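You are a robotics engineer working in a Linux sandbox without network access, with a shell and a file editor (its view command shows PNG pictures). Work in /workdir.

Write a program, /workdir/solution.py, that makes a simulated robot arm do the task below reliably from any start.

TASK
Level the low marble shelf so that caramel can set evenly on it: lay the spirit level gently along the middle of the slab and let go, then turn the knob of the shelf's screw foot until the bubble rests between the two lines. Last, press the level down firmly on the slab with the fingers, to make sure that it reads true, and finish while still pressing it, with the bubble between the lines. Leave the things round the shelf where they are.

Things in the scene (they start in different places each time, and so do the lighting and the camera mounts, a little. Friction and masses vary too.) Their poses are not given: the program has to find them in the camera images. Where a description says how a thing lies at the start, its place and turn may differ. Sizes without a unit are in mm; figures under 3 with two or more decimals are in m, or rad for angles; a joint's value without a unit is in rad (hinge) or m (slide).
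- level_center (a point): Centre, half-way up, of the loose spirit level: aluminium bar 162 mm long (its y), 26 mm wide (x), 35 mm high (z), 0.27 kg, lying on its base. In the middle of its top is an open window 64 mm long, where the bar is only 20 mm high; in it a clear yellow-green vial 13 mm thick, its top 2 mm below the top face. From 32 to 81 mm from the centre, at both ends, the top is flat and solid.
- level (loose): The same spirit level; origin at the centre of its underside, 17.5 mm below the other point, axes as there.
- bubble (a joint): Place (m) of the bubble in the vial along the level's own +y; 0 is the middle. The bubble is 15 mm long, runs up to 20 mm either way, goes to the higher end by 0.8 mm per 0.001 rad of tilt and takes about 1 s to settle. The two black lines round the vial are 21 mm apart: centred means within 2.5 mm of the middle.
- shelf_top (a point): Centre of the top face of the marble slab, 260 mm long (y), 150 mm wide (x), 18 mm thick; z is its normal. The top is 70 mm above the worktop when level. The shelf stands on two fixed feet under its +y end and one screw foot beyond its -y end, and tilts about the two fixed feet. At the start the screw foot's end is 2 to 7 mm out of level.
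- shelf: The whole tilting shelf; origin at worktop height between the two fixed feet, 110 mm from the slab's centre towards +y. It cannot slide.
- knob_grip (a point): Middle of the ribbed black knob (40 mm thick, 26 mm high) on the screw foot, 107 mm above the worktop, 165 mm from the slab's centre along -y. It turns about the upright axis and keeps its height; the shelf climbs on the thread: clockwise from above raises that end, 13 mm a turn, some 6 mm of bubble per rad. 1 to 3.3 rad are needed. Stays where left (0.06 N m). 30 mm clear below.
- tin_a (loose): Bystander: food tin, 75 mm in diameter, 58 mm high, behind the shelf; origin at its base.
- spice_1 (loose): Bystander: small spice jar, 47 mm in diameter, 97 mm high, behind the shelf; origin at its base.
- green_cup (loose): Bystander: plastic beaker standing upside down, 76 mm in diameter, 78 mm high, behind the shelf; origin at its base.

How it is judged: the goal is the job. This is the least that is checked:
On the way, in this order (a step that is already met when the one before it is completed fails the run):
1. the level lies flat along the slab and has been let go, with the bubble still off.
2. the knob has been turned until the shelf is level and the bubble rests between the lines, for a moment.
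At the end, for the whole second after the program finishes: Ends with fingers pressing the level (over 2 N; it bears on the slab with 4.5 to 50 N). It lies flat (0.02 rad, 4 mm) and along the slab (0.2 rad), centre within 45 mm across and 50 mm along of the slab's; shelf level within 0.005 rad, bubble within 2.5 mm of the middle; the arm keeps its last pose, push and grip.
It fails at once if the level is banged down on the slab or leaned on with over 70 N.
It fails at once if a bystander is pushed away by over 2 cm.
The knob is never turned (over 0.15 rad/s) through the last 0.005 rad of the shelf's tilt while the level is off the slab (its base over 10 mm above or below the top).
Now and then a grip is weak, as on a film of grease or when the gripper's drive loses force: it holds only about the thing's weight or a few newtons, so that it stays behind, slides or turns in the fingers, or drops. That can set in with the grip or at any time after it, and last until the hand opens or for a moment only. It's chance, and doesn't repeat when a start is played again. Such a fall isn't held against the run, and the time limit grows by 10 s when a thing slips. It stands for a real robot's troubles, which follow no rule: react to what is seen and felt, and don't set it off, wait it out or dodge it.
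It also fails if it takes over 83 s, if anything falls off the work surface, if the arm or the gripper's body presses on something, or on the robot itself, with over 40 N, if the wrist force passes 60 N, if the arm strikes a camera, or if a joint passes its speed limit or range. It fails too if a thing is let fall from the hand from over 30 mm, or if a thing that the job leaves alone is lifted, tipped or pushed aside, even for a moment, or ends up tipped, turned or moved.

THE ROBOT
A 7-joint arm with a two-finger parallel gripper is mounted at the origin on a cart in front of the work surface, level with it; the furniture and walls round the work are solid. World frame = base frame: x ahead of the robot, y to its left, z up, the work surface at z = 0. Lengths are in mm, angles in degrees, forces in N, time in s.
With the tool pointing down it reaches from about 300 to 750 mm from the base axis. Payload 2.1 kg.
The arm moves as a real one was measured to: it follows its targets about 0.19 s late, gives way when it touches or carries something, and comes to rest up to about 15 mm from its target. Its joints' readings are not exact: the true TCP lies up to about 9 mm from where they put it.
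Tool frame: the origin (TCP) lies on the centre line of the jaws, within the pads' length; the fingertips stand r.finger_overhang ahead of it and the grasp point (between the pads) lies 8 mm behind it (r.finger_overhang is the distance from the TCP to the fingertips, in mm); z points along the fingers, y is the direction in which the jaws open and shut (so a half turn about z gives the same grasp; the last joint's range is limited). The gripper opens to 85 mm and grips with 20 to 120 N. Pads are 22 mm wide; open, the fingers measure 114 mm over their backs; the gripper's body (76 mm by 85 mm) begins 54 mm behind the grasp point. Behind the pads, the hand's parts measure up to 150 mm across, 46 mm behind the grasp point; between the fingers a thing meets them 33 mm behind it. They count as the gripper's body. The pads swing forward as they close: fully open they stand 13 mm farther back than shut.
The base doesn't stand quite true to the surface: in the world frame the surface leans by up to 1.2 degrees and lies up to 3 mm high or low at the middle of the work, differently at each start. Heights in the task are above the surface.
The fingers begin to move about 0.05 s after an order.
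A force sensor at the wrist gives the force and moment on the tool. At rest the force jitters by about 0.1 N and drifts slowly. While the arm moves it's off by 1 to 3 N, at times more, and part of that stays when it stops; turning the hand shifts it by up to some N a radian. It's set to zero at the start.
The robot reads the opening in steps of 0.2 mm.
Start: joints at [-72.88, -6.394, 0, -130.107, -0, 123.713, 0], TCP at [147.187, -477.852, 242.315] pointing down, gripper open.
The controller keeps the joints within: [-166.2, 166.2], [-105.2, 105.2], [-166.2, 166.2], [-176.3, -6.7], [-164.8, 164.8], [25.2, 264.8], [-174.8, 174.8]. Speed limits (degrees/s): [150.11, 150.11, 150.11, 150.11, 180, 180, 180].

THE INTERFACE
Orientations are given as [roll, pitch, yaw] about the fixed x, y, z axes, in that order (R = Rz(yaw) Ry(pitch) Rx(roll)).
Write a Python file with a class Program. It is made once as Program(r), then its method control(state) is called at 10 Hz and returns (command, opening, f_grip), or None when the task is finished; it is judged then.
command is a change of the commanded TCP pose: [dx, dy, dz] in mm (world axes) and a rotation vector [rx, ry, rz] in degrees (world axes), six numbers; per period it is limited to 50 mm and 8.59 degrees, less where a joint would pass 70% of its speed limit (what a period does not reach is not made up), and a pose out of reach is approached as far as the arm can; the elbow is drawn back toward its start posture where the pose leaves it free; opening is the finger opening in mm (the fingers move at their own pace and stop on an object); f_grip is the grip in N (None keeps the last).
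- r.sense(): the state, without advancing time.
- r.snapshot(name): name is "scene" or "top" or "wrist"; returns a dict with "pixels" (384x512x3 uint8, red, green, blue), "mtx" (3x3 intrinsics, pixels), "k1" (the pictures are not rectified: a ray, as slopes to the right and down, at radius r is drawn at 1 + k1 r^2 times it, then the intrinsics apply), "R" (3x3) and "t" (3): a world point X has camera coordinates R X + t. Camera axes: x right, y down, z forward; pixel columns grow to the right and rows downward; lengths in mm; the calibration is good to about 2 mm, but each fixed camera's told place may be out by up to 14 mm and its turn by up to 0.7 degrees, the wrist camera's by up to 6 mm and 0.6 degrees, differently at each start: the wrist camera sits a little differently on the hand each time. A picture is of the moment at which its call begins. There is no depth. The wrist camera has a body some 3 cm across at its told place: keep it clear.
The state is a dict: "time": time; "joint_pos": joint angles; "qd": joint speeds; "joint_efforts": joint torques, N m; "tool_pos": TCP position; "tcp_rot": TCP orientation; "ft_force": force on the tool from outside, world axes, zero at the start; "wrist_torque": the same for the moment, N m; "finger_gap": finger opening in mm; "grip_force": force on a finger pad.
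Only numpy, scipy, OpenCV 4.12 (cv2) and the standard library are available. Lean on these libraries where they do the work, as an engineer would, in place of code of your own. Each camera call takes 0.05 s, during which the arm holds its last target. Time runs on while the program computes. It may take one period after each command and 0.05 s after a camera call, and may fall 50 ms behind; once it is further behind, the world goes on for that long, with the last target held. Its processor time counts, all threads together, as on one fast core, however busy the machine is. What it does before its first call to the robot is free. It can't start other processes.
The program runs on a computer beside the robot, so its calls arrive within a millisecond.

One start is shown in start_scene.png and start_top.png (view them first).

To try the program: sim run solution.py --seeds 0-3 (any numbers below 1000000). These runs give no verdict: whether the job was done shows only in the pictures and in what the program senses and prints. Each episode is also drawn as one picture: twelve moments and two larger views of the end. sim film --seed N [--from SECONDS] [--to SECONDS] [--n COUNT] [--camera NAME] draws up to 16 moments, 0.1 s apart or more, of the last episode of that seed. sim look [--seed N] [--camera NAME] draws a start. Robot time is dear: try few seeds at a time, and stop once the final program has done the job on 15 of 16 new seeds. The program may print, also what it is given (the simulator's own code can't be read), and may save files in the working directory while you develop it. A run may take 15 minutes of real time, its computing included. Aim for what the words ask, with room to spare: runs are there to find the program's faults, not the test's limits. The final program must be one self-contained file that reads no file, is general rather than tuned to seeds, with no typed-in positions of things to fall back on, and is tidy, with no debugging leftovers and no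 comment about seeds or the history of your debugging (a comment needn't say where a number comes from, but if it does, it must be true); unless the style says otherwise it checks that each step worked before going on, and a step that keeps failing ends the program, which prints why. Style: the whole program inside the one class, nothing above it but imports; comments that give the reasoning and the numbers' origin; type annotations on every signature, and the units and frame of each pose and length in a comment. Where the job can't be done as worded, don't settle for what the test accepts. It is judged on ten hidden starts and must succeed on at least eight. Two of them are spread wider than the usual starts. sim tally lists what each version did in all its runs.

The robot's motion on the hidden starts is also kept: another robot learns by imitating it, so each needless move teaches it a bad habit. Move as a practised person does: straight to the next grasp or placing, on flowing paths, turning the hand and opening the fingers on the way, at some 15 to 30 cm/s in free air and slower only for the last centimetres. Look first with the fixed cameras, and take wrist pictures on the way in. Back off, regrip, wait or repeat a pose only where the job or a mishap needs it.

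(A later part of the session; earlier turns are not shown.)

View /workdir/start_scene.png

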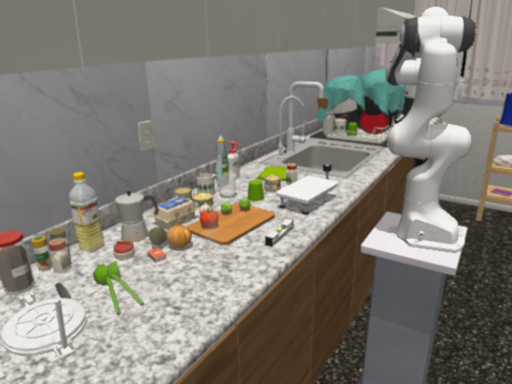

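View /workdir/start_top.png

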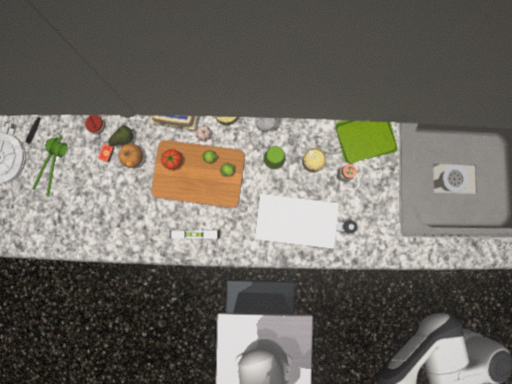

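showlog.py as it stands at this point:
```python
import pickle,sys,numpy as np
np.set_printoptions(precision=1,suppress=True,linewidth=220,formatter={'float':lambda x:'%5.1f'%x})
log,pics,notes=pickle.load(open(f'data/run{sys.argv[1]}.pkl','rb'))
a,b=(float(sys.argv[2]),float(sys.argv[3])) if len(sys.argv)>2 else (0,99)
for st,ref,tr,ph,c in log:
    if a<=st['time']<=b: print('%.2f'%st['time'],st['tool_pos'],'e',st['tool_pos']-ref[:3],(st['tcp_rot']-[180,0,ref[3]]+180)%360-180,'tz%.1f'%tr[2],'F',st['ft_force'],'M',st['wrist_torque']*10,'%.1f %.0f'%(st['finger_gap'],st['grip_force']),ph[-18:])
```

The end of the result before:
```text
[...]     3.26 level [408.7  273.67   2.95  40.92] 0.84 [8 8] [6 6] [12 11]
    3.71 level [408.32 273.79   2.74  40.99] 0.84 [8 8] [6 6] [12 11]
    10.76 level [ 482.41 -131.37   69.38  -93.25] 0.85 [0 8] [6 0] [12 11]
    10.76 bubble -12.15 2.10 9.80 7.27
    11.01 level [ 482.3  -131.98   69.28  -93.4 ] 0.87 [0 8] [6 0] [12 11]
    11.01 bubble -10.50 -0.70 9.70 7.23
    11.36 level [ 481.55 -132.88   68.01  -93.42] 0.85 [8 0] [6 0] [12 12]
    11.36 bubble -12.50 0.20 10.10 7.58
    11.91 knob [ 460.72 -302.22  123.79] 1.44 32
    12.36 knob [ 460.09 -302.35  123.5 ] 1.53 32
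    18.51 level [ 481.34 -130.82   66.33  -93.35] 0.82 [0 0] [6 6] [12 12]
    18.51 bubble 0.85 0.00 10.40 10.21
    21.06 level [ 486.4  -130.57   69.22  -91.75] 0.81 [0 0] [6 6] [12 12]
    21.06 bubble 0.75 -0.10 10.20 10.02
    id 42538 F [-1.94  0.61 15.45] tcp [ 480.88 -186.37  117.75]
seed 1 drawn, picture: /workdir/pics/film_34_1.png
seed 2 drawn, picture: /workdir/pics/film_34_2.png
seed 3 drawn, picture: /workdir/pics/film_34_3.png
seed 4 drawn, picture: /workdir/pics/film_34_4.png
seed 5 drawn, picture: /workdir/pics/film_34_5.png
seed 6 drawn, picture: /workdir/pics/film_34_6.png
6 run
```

```bash
cd /workdir; python3 showlog.py 44017 4.5 11 | cut -c1-175; python3 showlog.py 39959 8.8 21 | cut -c1-175 | awk 'NR%2';python3 showlog.py 42538 18.4 22 | cut -c1-175; cat > wp.py <<'E'
import pickle,sys,numpy as np,cv2
ims=[]
for a in sys.argv[1:]:
    i,t0,t1=a.split(':');log,pics,notes=pickle.load(open(f'data/run{i}.pkl','rb'))
    for n,st,c,m in pics:
        if float(t0)<=st['time']<=float(t1):
            im=c['pixels'][...,::-1].copy();cv2.putText(im,'%s %.2f'%(i,st['time']),(5,20),0,.6,(0,0,255),2);ims.append(im)
while len(ims)%4: ims.append(ims[0]*0)
cv2.imwrite('m0.png',np.vstack([np.hstack(ims[i:i+4]) for i in range(0,len(ims),4)]))
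E
python3 wp.py 44017:5:11 42538:18:22 40139:10.5:11
```

View /workdir/m0.png

View /workdir/pics/film_34_4.png

```text
4.58 [438.4 371.1  70.9] e [  0.3  -2.0  -1.5] [  0.2   0.3  -0.2] tz1.6 F [  1.0   1.1  -1.0] M [  0.0   0.3   0.1] 50.1 0 proach_level/until
4.68 [437.8 371.0  54.4] e [ -0.2  -2.0  -3.0] [  0.3   0.4  -0.2] tz2.4 F [  1.5  -0.6  -0.5] M [  0.1   0.2   0.0] 50.1 0 proach_level/until
4.78 [436.7 370.9  39.7] e [ -1.2  -2.0  -3.3] [  0.3   0.5  -0.2] tz3.3 F [  0.7  -0.9   1.1] M [ -0.0   0.3   0.1] 50.1 0 proach_level/until
4.88 [435.6 370.8  28.3] e [ -2.3  -2.1  -2.7] [  0.3   0.5  -0.1] tz3.8 F [  1.0   0.3  -0.2] M [ -0.0   0.4  -0.1] 50.1 0 proach_level/until
4.98 [435.4 371.1  21.2] e [ -2.5  -1.9  -1.2] [  0.3   0.5  -0.1] tz3.5 F [  0.3   0.0  -0.6] M [  0.1   0.4   0.1] 50.1 0 proach_level/until
5.08 [436.4 371.6  18.3] e [ -1.5  -1.3   0.8] [  0.1   0.3   0.0] tz2.3 F [  0.8   0.8  -0.4] M [  0.1   0.4   0.1] 50.1 0 proach_level/until
5.18 [438.1 372.3  18.2] e [  0.2  -0.7   2.4] [ -0.2   0.0   0.1] tz1.0 F [  0.7   0.1  -0.1] M [  0.0   0.5   0.0] 50.1 0 proach_level/until
5.28 [439.6 372.8  18.5] e [  1.7  -0.2   2.9] [ -0.4  -0.2   0.2] tz0.1 F [  0.7   0.1   0.3] M [  0.2   0.4   0.1] 50.1 0 roach_level/settle
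5.38 [440.2 372.6  18.2] e [  2.4  -0.4   2.6] [ -0.6  -0.3   0.2] tz-0.3 F [  0.4   0.0  -0.0] M [  0.2   0.5   0.0] 50.1 0 roach_level/settle
5.48 [440.1 372.5  17.7] e [  2.3  -0.5   2.1] [ -0.6  -0.2   0.0] tz-0.5 F [  0.8  -0.2  -0.1] M [  0.2   0.6   0.1] 50.1 0 roach_level/settle
5.58 [439.7 372.7  17.2] e [  1.8  -0.2   1.5] [ -0.5  -0.2  -0.4] tz-0.6 F [  0.9   0.3   0.3] M [  0.2   0.5   0.1] 50.1 0 roach_level/settle
5.68 [439.2 373.2  16.8] e [  1.3   0.2   1.1] [ -0.4  -0.1  -0.6] tz-0.6 F [  0.8   0.0   0.1] M [  0.2   0.4  -0.0] 50.1 0 close_on
5.78 [438.9 373.6  16.5] e [  1.0   0.6   0.9] [ -0.3  -0.1  -0.6] tz-0.6 F [  0.7  -0.0   0.1] M [  0.2   0.5   0.1] 44.1 0 close_on
5.88 [438.8 373.7  16.2] e [  1.0   0.7   0.6] [ -0.2  -0.1  -0.6] tz-0.6 F [  0.6  -0.1  -0.1] M [  0.2   0.4   0.0] 29.2 0 close_on
5.98 [439.0 374.2  16.3] e [  1.2   1.2   0.7] [ -0.2  -0.1  -0.6] tz-0.6 F [  0.7  -0.3  -0.4] M [ -0.6   0.4  -0.0] 25.0 36 close_on
6.08 [439.1 374.2  16.3] e [  1.2   1.2   0.7] [ -0.1  -0.1  -0.5] tz-0.7 F [ -0.7  -1.4   5.2] M [ -4.4   3.9  -0.0] 25.0 37 lay_level
6.18 [439.1 374.2  16.1] e [  1.3   1.3   0.5] [ -0.1  -0.1  -0.5] tz-0.7 F [ -0.1  -0.8   4.0] M [ -2.3   2.3   0.2] 25.0 37 lay_level
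6.28 [439.3 374.3  16.0] e [  1.4   1.3   0.4] [ -0.1  -0.0  -0.5] tz-0.7 F [ -0.3  -1.1   3.8] M [ -3.1   2.2   0.0] 25.0 37 lay_level
6.43 [439.4 374.3  16.2] e [  1.5   1.3  -0.8] [ -0.0  -0.0  -0.4] tz-0.3 F [  0.7  -0.5  -1.9] M [ -0.8  -0.3  -0.0] 25.0 37 lay_level
6.53 [439.8 375.4  18.3] e [  1.9   2.5  -5.3] [  0.2  -0.1  -0.4] tz0.5 F [  0.8  -0.3  -4.6] M [ -0.8   1.1   0.1] 25.0 34 lay_level
6.63 [441.8 377.4  28.1] e [  3.9   4.5  -9.6] [  0.5  -0.5  -0.5] tz1.5 F [  0.7   0.0  -4.6] M [ -0.2   0.7   0.1] 24.6 34 lay_level
6.78 [446.4 379.0  60.7] e [  8.5   6.2  -9.9] [  0.5  -1.0  -0.8] tz2.1 F [  0.5   0.6  -2.5] M [  0.5   0.2   0.1] 4.1 0 lay_level
6.88 [448.6 376.6  87.8] e [ 10.7   6.5  -7.5] [  0.4  -1.1  -1.2] tz2.3 F [  1.1   2.6   0.1] M [  0.7   0.7   0.1] 0.0 0 lay_level
6.98 [451.1 367.5 114.5] e [ 13.2   5.5  -2.3] [  0.4  -1.2  -1.6] tz1.3 F [  3.4   1.7   1.7] M [  1.0   0.3   0.1] 0.0 0 lay_level
7.13 [452.2 340.6 138.5] e [ 14.4   3.5   2.4] [  0.2  -1.4  -1.0] tz1.0 F [  1.4   0.1   0.8] M [  0.3   0.4   0.1] 0.0 0 lay_level
7.23 [450.4 316.7 141.7] e [ 12.8   3.4   1.5] [  0.1  -1.0  -0.1] tz1.0 F [ -0.2  -0.1   0.8] M [  1.2   0.6   0.1] 0.0 0 lay_level
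7.33 [447.9 284.6 139.1] e [ 10.3  -2.0  -1.5] [ -0.3  -0.1  -0.4] tz1.5 F [  2.1   0.8   1.0] M [  0.3   0.4   0.0] 0.0 0 lay_level
7.48 [446.2 238.4 135.8] e [  8.7  -7.7  -4.9] [ -0.9   0.6  -0.1] tz1.9 F [  0.3  -1.1   0.8] M [ -0.3   0.1   0.1] 0.0 0 lay_level
7.58 [445.3 212.9 135.3] e [  7.9  -6.2  -5.3] [ -1.0   0.7   0.5] tz2.1 F [ -0.4  -0.0   0.4] M [  1.0   0.1   0.1] 0.0 0 lay_level
7.68 [444.7 184.3 135.5] e [  7.3  -7.8  -5.2] [ -1.1   0.6  -0.1] tz2.2 F [  1.8   0.6   1.2] M [  0.4  -0.1  -0.0] 0.0 0 lay_level
7.83 [443.1 143.0 136.8] e [  5.9  -8.6  -3.8] [ -1.0   0.5  -0.1] tz2.3 F [  1.1  -0.7  -1.0] M [ -0.0  -0.2   0.0] 0.0 0 lay_level
7.93 [441.6 118.8 137.7] e [  4.4  -5.7  -3.0] [ -0.9   0.6   0.4] tz2.3 F [  0.3   2.2  -0.5] M [  1.0  -0.2  -0.0] 0.0 0 lay_level
8.03 [440.4  90.9 138.0] e [  3.3  -6.6  -2.6] [ -0.8   0.7  -0.4] tz2.4 F [  0.8   0.8   1.5] M [  0.3  -0.3   0.0] 0.0 0 lay_level
8.18 [438.7  50.1 138.4] e [  1.8  -6.9  -2.2] [ -0.7   0.8  -0.4] tz2.4 F [  0.3  -2.9  -0.6] M [ -0.4  -0.2  -0.0] 0.0 0 lay_level
8.28 [437.7  26.3 138.7] e [  0.9  -3.7  -1.9] [ -0.6   1.0   0.1] tz2.5 F [  1.1   1.5   1.0] M [  0.6  -0.3  -0.0] 0.0 0 lay_level
8.38 [437.1  -1.2 138.9] e [  0.3  -4.3  -1.7] [ -0.6   1.1  -0.6] tz2.5 F [ -2.4   0.2  -0.4] M [ -0.0  -0.4  -0.1] 0.0 0 lay_level
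8.53 [435.4 -41.9 138.9] e [ -1.3  -4.4  -1.7] [ -0.5   1.1  -0.5] tz2.7 F [ -2.7  -1.4  -1.0] M [ -0.9  -0.5   0.0] 0.0 0 lay_level
8.63 [433.5 -63.9 139.1] e [ -3.0   0.1  -1.3] [ -0.4   1.1   0.0] tz2.8 F [ -0.7  -0.6  -1.5] M [ -0.4  -0.4  -0.0] 0.0 0 lay_level
8.73 [431.5 -85.2 138.3] e [ -5.0   2.1   0.0] [ -0.2   1.1   0.3] tz2.2 F [  0.3  -0.2   0.2] M [ -1.1  -0.2  -0.0] 0.0 0 lay_level
8.88 [429.3 -107.0 132.2] e [ -7.1   4.2   2.5] [  0.0   0.9   1.3] tz1.3 F [ -0.3  -0.5   0.7] M [ -1.3   0.1  -0.1] 0.0 0 y_level/touch_down
8.98 [429.7 -112.9 125.1] e [ -6.7   5.7   4.1] [  0.1   0.6   1.5] tz-0.1 F [  0.7   0.2   0.1] M [ -0.6  -0.2   0.1] 0.0 0 y_level/touch_down
9.08 [430.4 -115.5 115.5] e [ -6.0   5.4   3.3] [ -0.0   0.2   1.2] tz-0.6 F [  0.0  -0.2   1.4] M [ -0.4  -0.3  -0.0] 0.0 0 y_level/touch_down
9.18 [430.6 -116.8 105.8] e [ -5.7   4.2   0.7] [ -0.2  -0.1   0.7] tz0.3 F [ -0.9   0.8   0.5] M [ -0.1  -0.2   0.1] 0.0 0 y_level/touch_down
9.28 [431.2 -117.7  98.2] e [ -5.2   3.4  -1.9] [ -0.4  -0.3   0.3] tz1.9 F [  0.7   0.0  -0.7] M [ -0.0  -0.3   0.0] 0.0 0 y_level/touch_down
9.38 [432.5 -118.6  93.7] e [ -3.9   2.4  -3.0] [ -0.4  -0.3  -0.0] tz3.1 F [ -0.1   0.3  -0.1] M [ -0.1  -0.4   0.0] 0.0 0 y_level/touch_down
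9.48 [434.1 -119.4  91.8] e [ -2.2   1.7  -2.3] [ -0.3  -0.2  -0.3] tz3.3 F [  0.2   0.2   0.2] M [ -0.1  -0.4   0.0] 0.0 0 y_level/touch_down
9.58 [435.4 -119.8  91.2] e [ -0.9   1.2  -0.5] [ -0.2  -0.2  -0.5] tz2.5 F [  0.1   0.1   0.5] M [ -0.2  -0.6   0.0] 0.0 0 y_level/touch_down
9.68 [436.1 -119.9  90.6] e [ -0.3   1.2   1.4] [ -0.1  -0.1  -0.6] tz1.3 F [ -0.0   0.1   0.4] M [ -0.2  -0.4  -0.0] 0.0 0 y_level/touch_down
9.78 [436.5 -119.8  89.3] e [  0.1   1.2   2.6] [  0.0  -0.1  -0.6] tz0.1 F [  0.0   0.0   0.6] M [ -0.1  -0.4   0.1] 0.0 0 y_level/touch_down
9.88 [436.7 -119.9  86.8] e [  0.3   1.2   2.7] [  0.0  -0.1  -0.4] tz-0.5 F [ -0.7  -0.1   0.7] M [ -0.1  -0.3  -0.0] 0.0 0 y_level/touch_down
9.98 [437.0 -120.1  84.1] e [  0.6   0.9   1.4] [  0.0  -0.1  -0.3] tz-0.5 F [-12.9   1.1  22.5] M [  4.0  39.1   0.4] 0.0 11 lay_level/push
10.08 [437.6 -120.4  84.1] e [  1.3   0.6   0.8] [  0.2   0.0  -0.3] tz-0.5 F [ -4.7   2.5   8.6] M [  6.2  11.3   0.2] 0.0 5 lay_level/push
10.18 [437.7 -120.4  84.1] e [  1.3   0.7   0.2] [  0.2   0.0  -0.2] tz-0.5 F [ -4.5   1.8   8.2] M [  4.3  12.3   0.1] 0.0 4 lay_level/push
10.28 [437.7 -120.4  84.1] e [  0.0   0.0   0.0] [  0.2   0.1  -0.2] tz-0.5 F [ -4.4   1.6   7.6] M [  3.7  12.1   0.1] 0.0 4 lay_level/release
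10.38 [438.2 -120.5  84.4] e [  0.6  -0.1   0.3] [  0.3   0.1  -0.2] tz-0.7 F [  0.5   0.2   0.6] M [ -0.3  -1.5   0.0] 6.0 0 turn_knob/until
10.48 [438.4 -120.4  84.5] e [  0.8  -0.0   0.4] [  0.3   0.1  -0.2] tz-0.8 F [ -0.1   0.1   0.1] M [ -0.2  -0.4   0.1] 20.9 0 turn_knob/until
10.58 [438.4 -120.1  84.3] e [  0.7   0.3   0.1] [  0.2   0.1  -0.2] tz-0.7 F [ -0.1   0.2  -0.3] M [ -0.2  -0.1   0.0] 35.8 0 turn_knob/until
10.68 [438.6 -119.9  84.3] e [  1.0   0.5  -0.1] [  0.3   0.1  -0.2] tz-0.6 F [ -0.5   0.2  -0.0] M [ -0.1   0.1   0.1] 50.7 0 turn_knob/until
10.78 [440.3 -120.2  86.2] e [  2.7   0.2  -2.0] [  0.4   0.1  -0.2] tz0.4 F [ -0.4  -0.1  -1.3] M [ -0.2  -0.3  -0.1] 63.5 0 turn_knob/until
10.93 [443.3 -120.5  98.0] e [  5.7  -0.1  -7.3] [  0.4   0.4  -0.2] tz1.8 F [  0.5   0.6  -0.7] M [ -0.0  -0.5  -0.0] 64.0 0 turn_knob/until
8.88 [508.3 -203.3  82.0] e [  0.3   0.4   1.5] [ -0.2   0.1  -0.0] tz5.8 F [ -0.2  -0.4  -3.6] M [ -0.5  -0.4  -0.0] 25.0 36 y_level/touch_down
9.07 [509.8 -203.0  78.2] e [  1.8   0.7   2.8] [  0.0   0.1   0.0] tz4.4 F [ -0.0   0.0  -0.8] M [  1.4   0.7   0.3] 25.0 36 y_level/touch_down
9.28 [510.5 -203.3  78.1] e [  2.5   0.5   7.8] [  0.2   0.2  -0.0] tz4.4 F [ -1.2   0.2   3.0] M [  2.7   3.1   0.2] 25.0 36 lay_level/push
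9.47 [510.5 -203.3  78.1] e [  2.5   0.4   6.3] [  0.3   0.3  -0.1] tz4.4 F [ -1.4   0.3   6.2] M [  3.0   4.6   0.5] 25.0 37 lay_level/push
9.68 [510.4 -203.2  77.8] e [ -0.1   0.1  -0.3] [  0.3   0.3  -0.1] tz4.6 F [ -0.3  -0.4  -0.2] M [ -0.1   0.1  -0.0] 31.0 0 turn_knob/until
9.88 [511.1 -202.2  77.9] e [  0.5   1.1  -0.2] [  0.3   0.4   0.0] tz4.7 F [ -0.2  -0.2  -0.3] M [ -0.2  -0.1  -0.0] 60.7 0 turn_knob/until
10.07 [514.7 -203.5  82.6] e [  4.2  -0.2   0.6] [  0.8   0.0   0.4] tz4.5 F [  0.6   0.7  -1.2] M [ -0.1  -0.2  -0.0] 64.0 0 turn_knob/until
10.32 [517.8 -207.2 111.5] e [  7.3  -3.1  -4.5] [  1.2  -0.1   0.5] tz6.0 F [ -0.6  -0.9  -1.0] M [  0.4   0.1  -0.1] 64.0 0 turn_knob/until
10.57 [516.4 -225.4 146.5] e [  5.6  -2.5   1.3] [  1.4  -0.1  -0.3] tz5.0 F [  0.0   1.2   0.1] M [  0.9   0.2  -0.1] 64.0 0 turn_knob/until
10.82 [508.9 -271.9 154.2] e [ -2.3  -3.1   7.2] [  1.3  -0.5  -0.5] tz3.4 F [ -1.1   0.9   0.1] M [ -0.3   0.5  -0.0] 64.0 0 turn_knob/until
11.03 [507.2 -312.6 152.5] e [ -4.5  -2.9   5.4] [  0.9  -0.8   1.0] tz2.4 F [ -0.9  -0.1   0.6] M [ -0.2   0.1  -0.0] 64.0 0 turn_knob/until
11.22 [507.4 -349.5 149.5] e [ -4.7  -3.4   2.4] [  0.3  -1.0   1.3] tz2.0 F [ -0.4  -0.2   0.8] M [ -0.7  -0.0   0.1] 64.0 0 turn_knob/until
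11.47 [510.5 -366.1 146.0] e [ -1.7   0.0  -1.1] [ -0.1  -0.7  -1.7] tz3.4 F [ -0.5  -0.2  -0.4] M [ -0.0  -0.2  -0.0] 64.0 0 turn_knob/until
11.68 [510.5 -367.0 142.6] e [  1.8   1.8  -1.7] [ -0.2  -0.3  -0.2] tz3.8 F [  0.2  -0.1   0.2] M [  0.2  -0.4  -0.1] 64.0 0 turn_knob/until
11.93 [503.5 -370.7 131.0] e [  0.7   0.7   3.2] [ -0.7   0.6   0.2] tz1.5 F [  0.3  -0.0   0.7] M [ -0.2  -0.0   0.0] 64.0 0 turn_knob/until
12.12 [501.9 -371.4 113.2] e [ -0.7   0.4   2.2] [ -0.8   0.6   0.1] tz0.5 F [  0.2   0.0   0.1] M [ -0.2  -0.2  -0.0] 64.0 0 turn_knob/until
12.32 [503.1 -371.0 101.6] e [  0.6   1.0  -1.2] [ -0.5   0.4   0.2] tz2.4 F [  0.1   0.1  -0.5] M [ -0.1  -0.3   0.1] 64.0 0 turn_knob/until
12.53 [503.9 -371.9 101.0] e [  1.4   0.1  -1.1] [ -0.3   0.2   0.1] tz2.9 F [ -0.1  -0.2  -0.0] M [ -0.1  -0.2  -0.0] 64.0 0 turn_knob/settle
12.72 [503.5 -372.9 101.1] e [  1.1  -0.9  -1.1] [ -0.1   0.2  -0.0] tz3.1 F [  0.0   0.1  -0.2] M [ -0.1  -0.1   0.0] 64.0 0 turn_knob/close_on
12.93 [503.9 -372.6 101.1] e [  1.4  -0.6  -1.1] [ -0.0   0.2  -0.0] tz3.1 F [  0.1   0.1  -0.6] M [ -0.1  -0.1  -0.0] 43.3 0 turn_knob/close_on
13.12 [503.6 -372.7 101.3] e [  1.1  -0.7  -0.8] [  0.1   0.2  -0.1] tz3.1 F [ -1.8   0.5   1.9] M [  1.0   5.8   0.8] 38.9 39 turn_knob/until
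13.32 [503.6 -372.7 101.3] e [  1.1  -0.7  -0.8] [  0.1   0.3  -0.1] tz3.1 F [ -1.6   0.8   1.9] M [  1.2   6.3   0.9] 38.9 39 turn_knob/until
13.53 [503.6 -372.7 101.3] e [  1.1  -0.7  -0.8] [  0.1   0.3  -0.4] tz3.1 F [ -1.9   0.5   1.3] M [  1.9   6.5   1.0] 38.9 39 turn_knob/until
13.72 [503.5 -372.8 101.3] e [  1.0  -0.7  -0.8] [  0.1   0.3  -1.4] tz3.1 F [ -2.3   0.9   1.3] M [  3.5   3.9   1.0] 38.9 39 turn_knob/until
13.93 [503.2 -372.8 101.3] e [  0.7  -0.8  -0.8] [  0.1   0.4  -0.5] tz3.1 F [ -2.1   1.4   1.1] M [  3.8   1.8   1.0] 38.9 39 turn_knob/until
14.12 [502.9 -372.8 101.4] e [  0.4  -0.8  -0.8] [ -0.0   0.3   0.2] tz3.1 F [ -4.4   1.9   1.7] M [  2.6   0.3   1.0] 38.9 39 turn_knob/until
14.32 [502.6 -372.7 101.5] e [  0.1  -0.7  -0.7] [ -0.0   0.1  -0.0] tz3.1 F [ -2.7   1.7   1.4] M [  1.5   0.2   1.0] 38.9 40 turn_knob/until
14.53 [502.3 -372.6 101.6] e [ -0.2  -0.5  -0.6] [ -0.0   0.0  -0.1] tz3.1 F [ -2.0   1.7  -0.0] M [ -0.5  -0.9   1.0] 38.9 39 turn_knob/until
14.72 [502.0 -372.3 101.7] e [ -0.5  -0.3  -0.5] [  0.1   0.0  -0.0] tz3.1 F [ -1.3  -0.1  -0.9] M [ -2.4  -2.7   0.9] 38.9 39 turn_knob/until
14.93 [501.8 -372.0 101.8] e [ -0.6  -0.0  -0.4] [  0.1   0.1  -0.0] tz3.1 F [ -0.2  -1.5  -3.1] M [ -3.8  -4.9   0.9] 38.9 39 turn_knob/until
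15.12 [501.8 -371.8 101.8] e [ -0.7   0.3  -0.3] [  0.0   0.2  -0.0] tz3.1 F [  0.6  -0.7  -2.1] M [ -1.6  -3.8   1.0] 38.9 38 turn_knob/until
15.32 [501.8 -371.5 101.9] e [ -0.7   0.5  -0.3] [ -0.0   0.2   1.0] tz3.1 F [ -0.6  -0.9  -2.3] M [  0.1  -3.7   0.9] 38.9 38 turn_knob/until
15.53 [501.8 -371.4 101.9] e [ -0.6   0.7  -0.3] [ -0.1   0.2   2.2] tz3.1 F [  0.0  -0.5  -2.1] M [  2.3  -3.8   0.8] 38.9 38 turn_knob/until
15.72 [501.9 -371.3 101.9] e [ -0.6   0.7  -0.3] [ -0.1   0.2   1.1] tz3.1 F [ -0.2   0.1  -1.6] M [  5.2  -4.4   0.9] 38.9 38 turn_knob/until
15.93 [501.8 -371.2 101.6] e [ -0.1   0.1  -0.3] [ -0.1   0.2  -0.1] tz3.3 F [  0.2  -0.7  -0.5] M [ -0.9   0.1  -0.0] 44.9 0 urn_to_level/until
16.12 [502.4 -370.3 101.5] e [  0.5   1.0  -0.4] [ -0.1   0.2  -0.2] tz3.5 F [ -0.1  -0.5  -0.2] M [ -1.2   0.2   0.1] 70.0 0 urn_to_level/until
16.32 [504.8 -371.0 106.0] e [  2.9   0.3  -1.3] [  0.1   0.5  -0.0] tz3.9 F [ -0.0  -0.7  -1.2] M [ -1.2   0.3   0.0] 70.0 0 urn_to_level/until
16.52 [506.7 -372.1 127.0] e [  4.8  -0.8  -5.2] [  0.2   0.7   0.1] tz7.5 F [ -0.4  -1.2  -0.3] M [ -1.0   0.3  -0.1] 70.0 0 urn_to_level/until
16.73 [505.2 -370.1 143.7] e [  3.2   0.4  -0.2] [  0.1   0.6   0.5] tz6.1 F [ -0.1  -1.0   0.6] M [ -1.2   0.5   0.0] 64.2 0 urn_to_level/until
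16.93 [506.4 -363.7 145.7] e [  3.9   0.8   1.9] [  0.1   0.2   1.4] tz4.5 F [ -0.3   0.8   0.6] M [ -1.4   0.1   0.1] 34.4 0 urn_to_level/until
17.12 [506.5 -350.7 140.4] e [  3.1   1.6  -3.4] [ -0.3  -0.5   0.7] tz7.2 F [  0.4  -0.5  -1.0] M [ -1.2  -0.2   0.0] 4.1 0 urn_to_level/until
17.32 [505.6 -336.3 140.7] e [  1.1   2.1  -3.1] [ -0.8  -0.7   0.0] tz8.4 F [  0.6  -1.3  -1.1] M [ -1.1  -0.2   0.0] 0.0 0 urn_to_level/until
17.52 [505.8 -322.4 145.3] e [  0.3   1.9   1.4] [ -0.8  -0.3   0.1] tz6.6 F [ -0.8  -0.5  -0.5] M [ -1.0  -0.4  -0.0] 0.0 0 urn_to_level/until
17.73 [506.6 -308.4 145.8] e [ -0.1   1.9   2.0] [ -0.5  -0.1   0.1] tz5.6 F [  1.6  -0.3   1.1] M [ -0.8  -0.3   0.0] 0.0 0 urn_to_level/until
17.93 [507.6 -294.3 143.6] e [ -0.2   1.9  -0.3] [ -0.4   0.0   0.1] tz6.4 F [  0.3   0.1  -0.8] M [ -0.6  -0.5  -0.1] 0.0 0 urn_to_level/until
18.12 [509.0 -280.9 143.1] e [  0.1   1.3  -0.7] [ -0.3   0.1   0.0] tz6.9 F [ -0.5  -1.0  -0.3] M [ -0.4  -0.4   0.1] 0.0 0 urn_to_level/until
18.32 [510.1 -268.8 144.5] e [  0.1  -0.0   0.6] [ -0.1   0.1  -1.2] tz6.2 F [  0.8   0.9   1.0] M [ -0.1  -0.4  -0.0] 0.0 0 urn_to_level/until
18.57 [509.7 -260.6 145.1] e [ -1.1  -1.6   1.2] [ -0.0   0.1  -2.4] tz5.3 F [  0.4   0.2  -0.2] M [ -0.0  -0.2  -0.1] 6.0 0 turn_knob/until
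18.77 [509.1 -259.6 144.6] e [ -1.7  -1.8   0.6] [ -0.0   0.0  -0.9] tz5.3 F [ -0.0  -0.2  -0.3] M [ -0.1  -0.1   0.1] 35.8 0 turn_knob/until
18.98 [509.4 -259.8 145.6] e [ -1.4  -2.0  -0.2] [  0.1  -0.0  -0.1] tz5.7 F [  0.1  -0.0   0.0] M [ -0.2  -0.2   0.0] 63.5 0 turn_knob/until
19.18 [509.6 -261.3 147.9] e [ -1.0  -0.2  -0.9] [  0.2  -0.2  -0.1] tz6.1 F [  0.1   0.2  -0.1] M [  0.4  -0.3   0.0] 64.0 0 turn_knob/until
19.38 [506.2 -276.8 151.7] e [ -3.2  -0.0   1.6] [  0.6  -0.6  -0.0] tz5.4 F [ -0.0  -0.2  -0.1] M [  0.5  -0.2  -0.1] 64.0 0 turn_knob/until
19.57 [501.9 -306.8 156.5] e [ -5.6  -3.3   6.3] [  1.2  -1.3  -0.1] tz3.3 F [  0.5   0.5   1.0] M [ -0.0   0.1  -0.0] 64.0 0 turn_knob/until
19.77 [499.1 -336.0 155.0] e [ -6.2  -3.9   4.8] [  0.9  -1.4  -0.0] tz2.1 F [  0.3  -1.7   0.8] M [ -0.0   0.1  -0.1] 64.0 0 turn_knob/until
19.98 [499.2 -358.2 151.5] e [ -4.3  -0.8   1.4] [  0.4  -1.2   0.1] tz2.5 F [ -1.0  -0.8   0.6] M [ -0.3   0.0  -0.0] 64.0 0 turn_knob/until
20.23 [502.4 -369.0 149.3] e [ -0.1   2.3  -0.9] [  0.1  -0.7   0.1] tz3.5 F [  0.0   0.2  -0.2] M [ -0.1  -0.2   0.0] 64.0 0 turn_knob/until
20.43 [503.3 -370.0 146.1] e [  0.8   1.7  -1.1] [  0.0  -0.4   0.1] tz3.7 F [ -0.1  -0.5   0.0] M [ -0.3  -0.3  -0.0] 64.0 0 turn_knob/until
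20.68 [500.0 -368.5 131.8] e [ -2.7   2.6   2.4] [ -0.9   0.4   0.1] tz2.2 F [ -0.6  -0.8   0.3] M [ -0.1  -0.3  -0.0] 64.0 0 turn_knob/until
20.88 [501.9 -369.7 113.4] e [ -0.7   1.8   2.1] [ -0.8   0.4   0.1] tz1.0 F [  0.1   0.6   0.3] M [ -0.2  -0.4   0.0] 64.0 0 turn_knob/until
18.41 [474.9 -200.5 151.9] e [ -1.6  -2.1  -0.1] [ -0.4   0.2  -1.5] tz5.9 F [  0.3   0.1   0.1] M [ -0.2  -0.4   0.0] 0.0 0 urn_to_level/until
18.51 [475.8 -196.1 152.0] e [ -1.6  -3.0   0.1] [ -0.3   0.1  -2.2] tz5.7 F [  0.3   0.8   0.9] M [ -0.1  -0.4   0.0] 0.0 0 press
18.66 [476.6 -191.8 152.5] e [ -1.5  -3.1   0.5] [ -0.1   0.1  -2.3] tz5.5 F [  0.4  -0.2   0.3] M [ -0.1  -0.2  -0.0] 0.0 0 press
18.76 [476.8 -190.4 152.2] e [ -1.5  -2.6   0.3] [ -0.1   0.0  -1.7] tz5.5 F [  0.3   0.1   0.4] M [ -0.2  -0.3  -0.1] 0.0 0 press
18.86 [476.5 -189.3 150.6] e [ -1.8  -1.7  -0.3] [  0.0  -0.0  -0.8] tz5.8 F [ -0.1  -0.2   0.4] M [ -0.3  -0.4   0.0] 0.0 0 press
18.96 [475.2 -188.0 147.1] e [ -3.0  -1.0   0.8] [  0.2  -0.1  -0.4] tz5.3 F [ -0.2   0.1   0.3] M [ -0.2  -0.2   0.0] 0.0 0 press/touch_down
19.06 [473.8 -186.7 141.3] e [ -4.4  -0.5   3.3] [  0.3  -0.1  -0.3] tz3.7 F [ -0.5   1.1   0.7] M [ -0.0  -0.2  -0.1] 0.0 0 press/touch_down
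19.16 [472.9 -186.0 133.9] e [ -5.2  -0.2   5.3] [  0.2  -0.1  -0.2] tz1.6 F [ -1.0  -0.2  -0.0] M [ -0.0  -0.1  -0.1] 0.0 0 press/touch_down
19.26 [473.1 -185.7 126.8] e [ -5.0   0.0   5.3] [  0.1  -0.0  -0.2] tz0.3 F [ -0.6  -0.1  -0.5] M [ -0.2  -0.3   0.0] 0.0 0 press/touch_down
19.36 [473.6 -185.5 120.8] e [ -4.5   0.2   2.9] [  0.0  -0.0  -0.2] tz0.8 F [  0.1  -0.2   0.0] M [ -0.2  -0.2   0.1] 0.0 0 press/touch_down
19.46 [475.3 -185.8 118.6] e [ -2.8  -0.1   2.5] [  0.2  -0.1  -0.1] tz0.5 F [  0.9  -0.7   1.3] M [ -0.7  -1.0  -0.0] 0.0 0 press/touch_down
19.56 [476.1 -185.7 118.2] e [ -2.0  -0.0   8.2] [  0.3  -0.1  -0.0] tz0.5 F [  0.2  -0.1   3.8] M [ -0.1   0.6   0.1] 0.0 1 press/push
19.66 [476.5 -185.8 118.1] e [ -1.6  -0.1  11.2] [  0.3  -0.1  -0.0] tz0.5 F [ -1.0   0.0   5.5] M [ -0.4   3.0   0.2] 0.0 3 press/push
19.76 [476.5 -185.8 118.1] e [ -1.6  -0.1  14.2] [  0.3  -0.1  -0.0] tz0.5 F [ -0.9  -0.1   5.6] M [ -0.0   2.8   0.1] 0.0 3 press/push
19.86 [476.5 -185.8 118.1] e [ -1.6  -0.0  17.1] [  0.3  -0.1  -0.0] tz0.5 F [ -1.1   0.0   7.0] M [  0.2   3.5   0.1] 0.0 3 press/push
19.96 [476.8 -185.8 118.0] e [ -1.4  -0.1  19.3] [  0.4  -0.1   0.0] tz0.5 F [ -1.4   0.2   8.8] M [  0.4   4.2   0.3] 0.0 4 press/push
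20.06 [477.6 -185.9 118.0] e [ -0.5  -0.2  21.0] [  0.5  -0.2   0.0] tz0.5 F [ -1.4   0.7  10.4] M [  0.7   4.2   0.2] 0.0 5 press/push
20.16 [478.8 -186.1 117.9] e [  0.7  -0.3  22.3] [  0.6  -0.2   0.1] tz0.5 F [ -1.1   0.4  11.7] M [  0.7   3.9   0.4] 0.0 6 press/push
20.26 [479.9 -186.2 117.8] e [  1.8  -0.5  23.3] [  0.6  -0.2   0.1] tz0.5 F [ -1.6   0.4  12.4] M [  0.9   4.2   0.4] 0.0 6 press/push
20.36 [480.6 -186.3 117.8] e [  2.5  -0.6  24.0] [  0.7  -0.2   0.1] tz0.5 F [ -1.6   0.4  13.1] M [  1.2   4.2   0.4] 0.0 7 press/push
20.46 [480.9 -186.4 117.8] e [  2.7  -0.6  24.5] [  0.7  -0.2   0.1] tz0.5 F [ -1.4   0.6  13.9] M [  1.2   4.4   0.4] 0.0 7 press/push
20.56 [480.9 -186.4 117.8] e [  2.8  -0.7  24.9] [  0.7  -0.2   0.1] tz0.5 F [ -1.7   0.5  14.3] M [  1.4   4.5   0.4] 0.0 7 press/push
20.66 [480.9 -186.4 117.8] e [  2.8  -0.6  25.2] [  0.7  -0.2   0.1] tz0.5 F [ -1.7   0.6  14.6] M [  1.4   4.8   0.4] 0.0 7 press/push
20.76 [480.9 -186.4 117.8] e [  2.7  -0.6  25.3] [  0.7  -0.2   0.1] tz0.5 F [ -1.8   0.6  15.0] M [  1.6   4.9   0.4] 0.0 7 press/push
20.86 [480.9 -186.4 117.8] e [  2.7  -0.6  25.4] [  0.7  -0.2   0.1] tz0.5 F [ -1.8   0.5  15.2] M [  1.7   5.2   0.3] 0.0 7 press/push
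20.96 [480.9 -186.4 117.8] e [  2.7  -0.6  25.3] [  0.7  -0.2   0.1] tz0.5 F [ -1.9   0.6  15.5] M [  1.7   5.1   0.5] 0.0 8 press/push
21.06 [480.9 -186.4 117.8] e [  2.7  -0.6  25.3] [  0.7  -0.2   0.1] tz0.5 F [ -1.9   0.6  15.5] M [  1.7   5.3   0.4] 0.0 8
```

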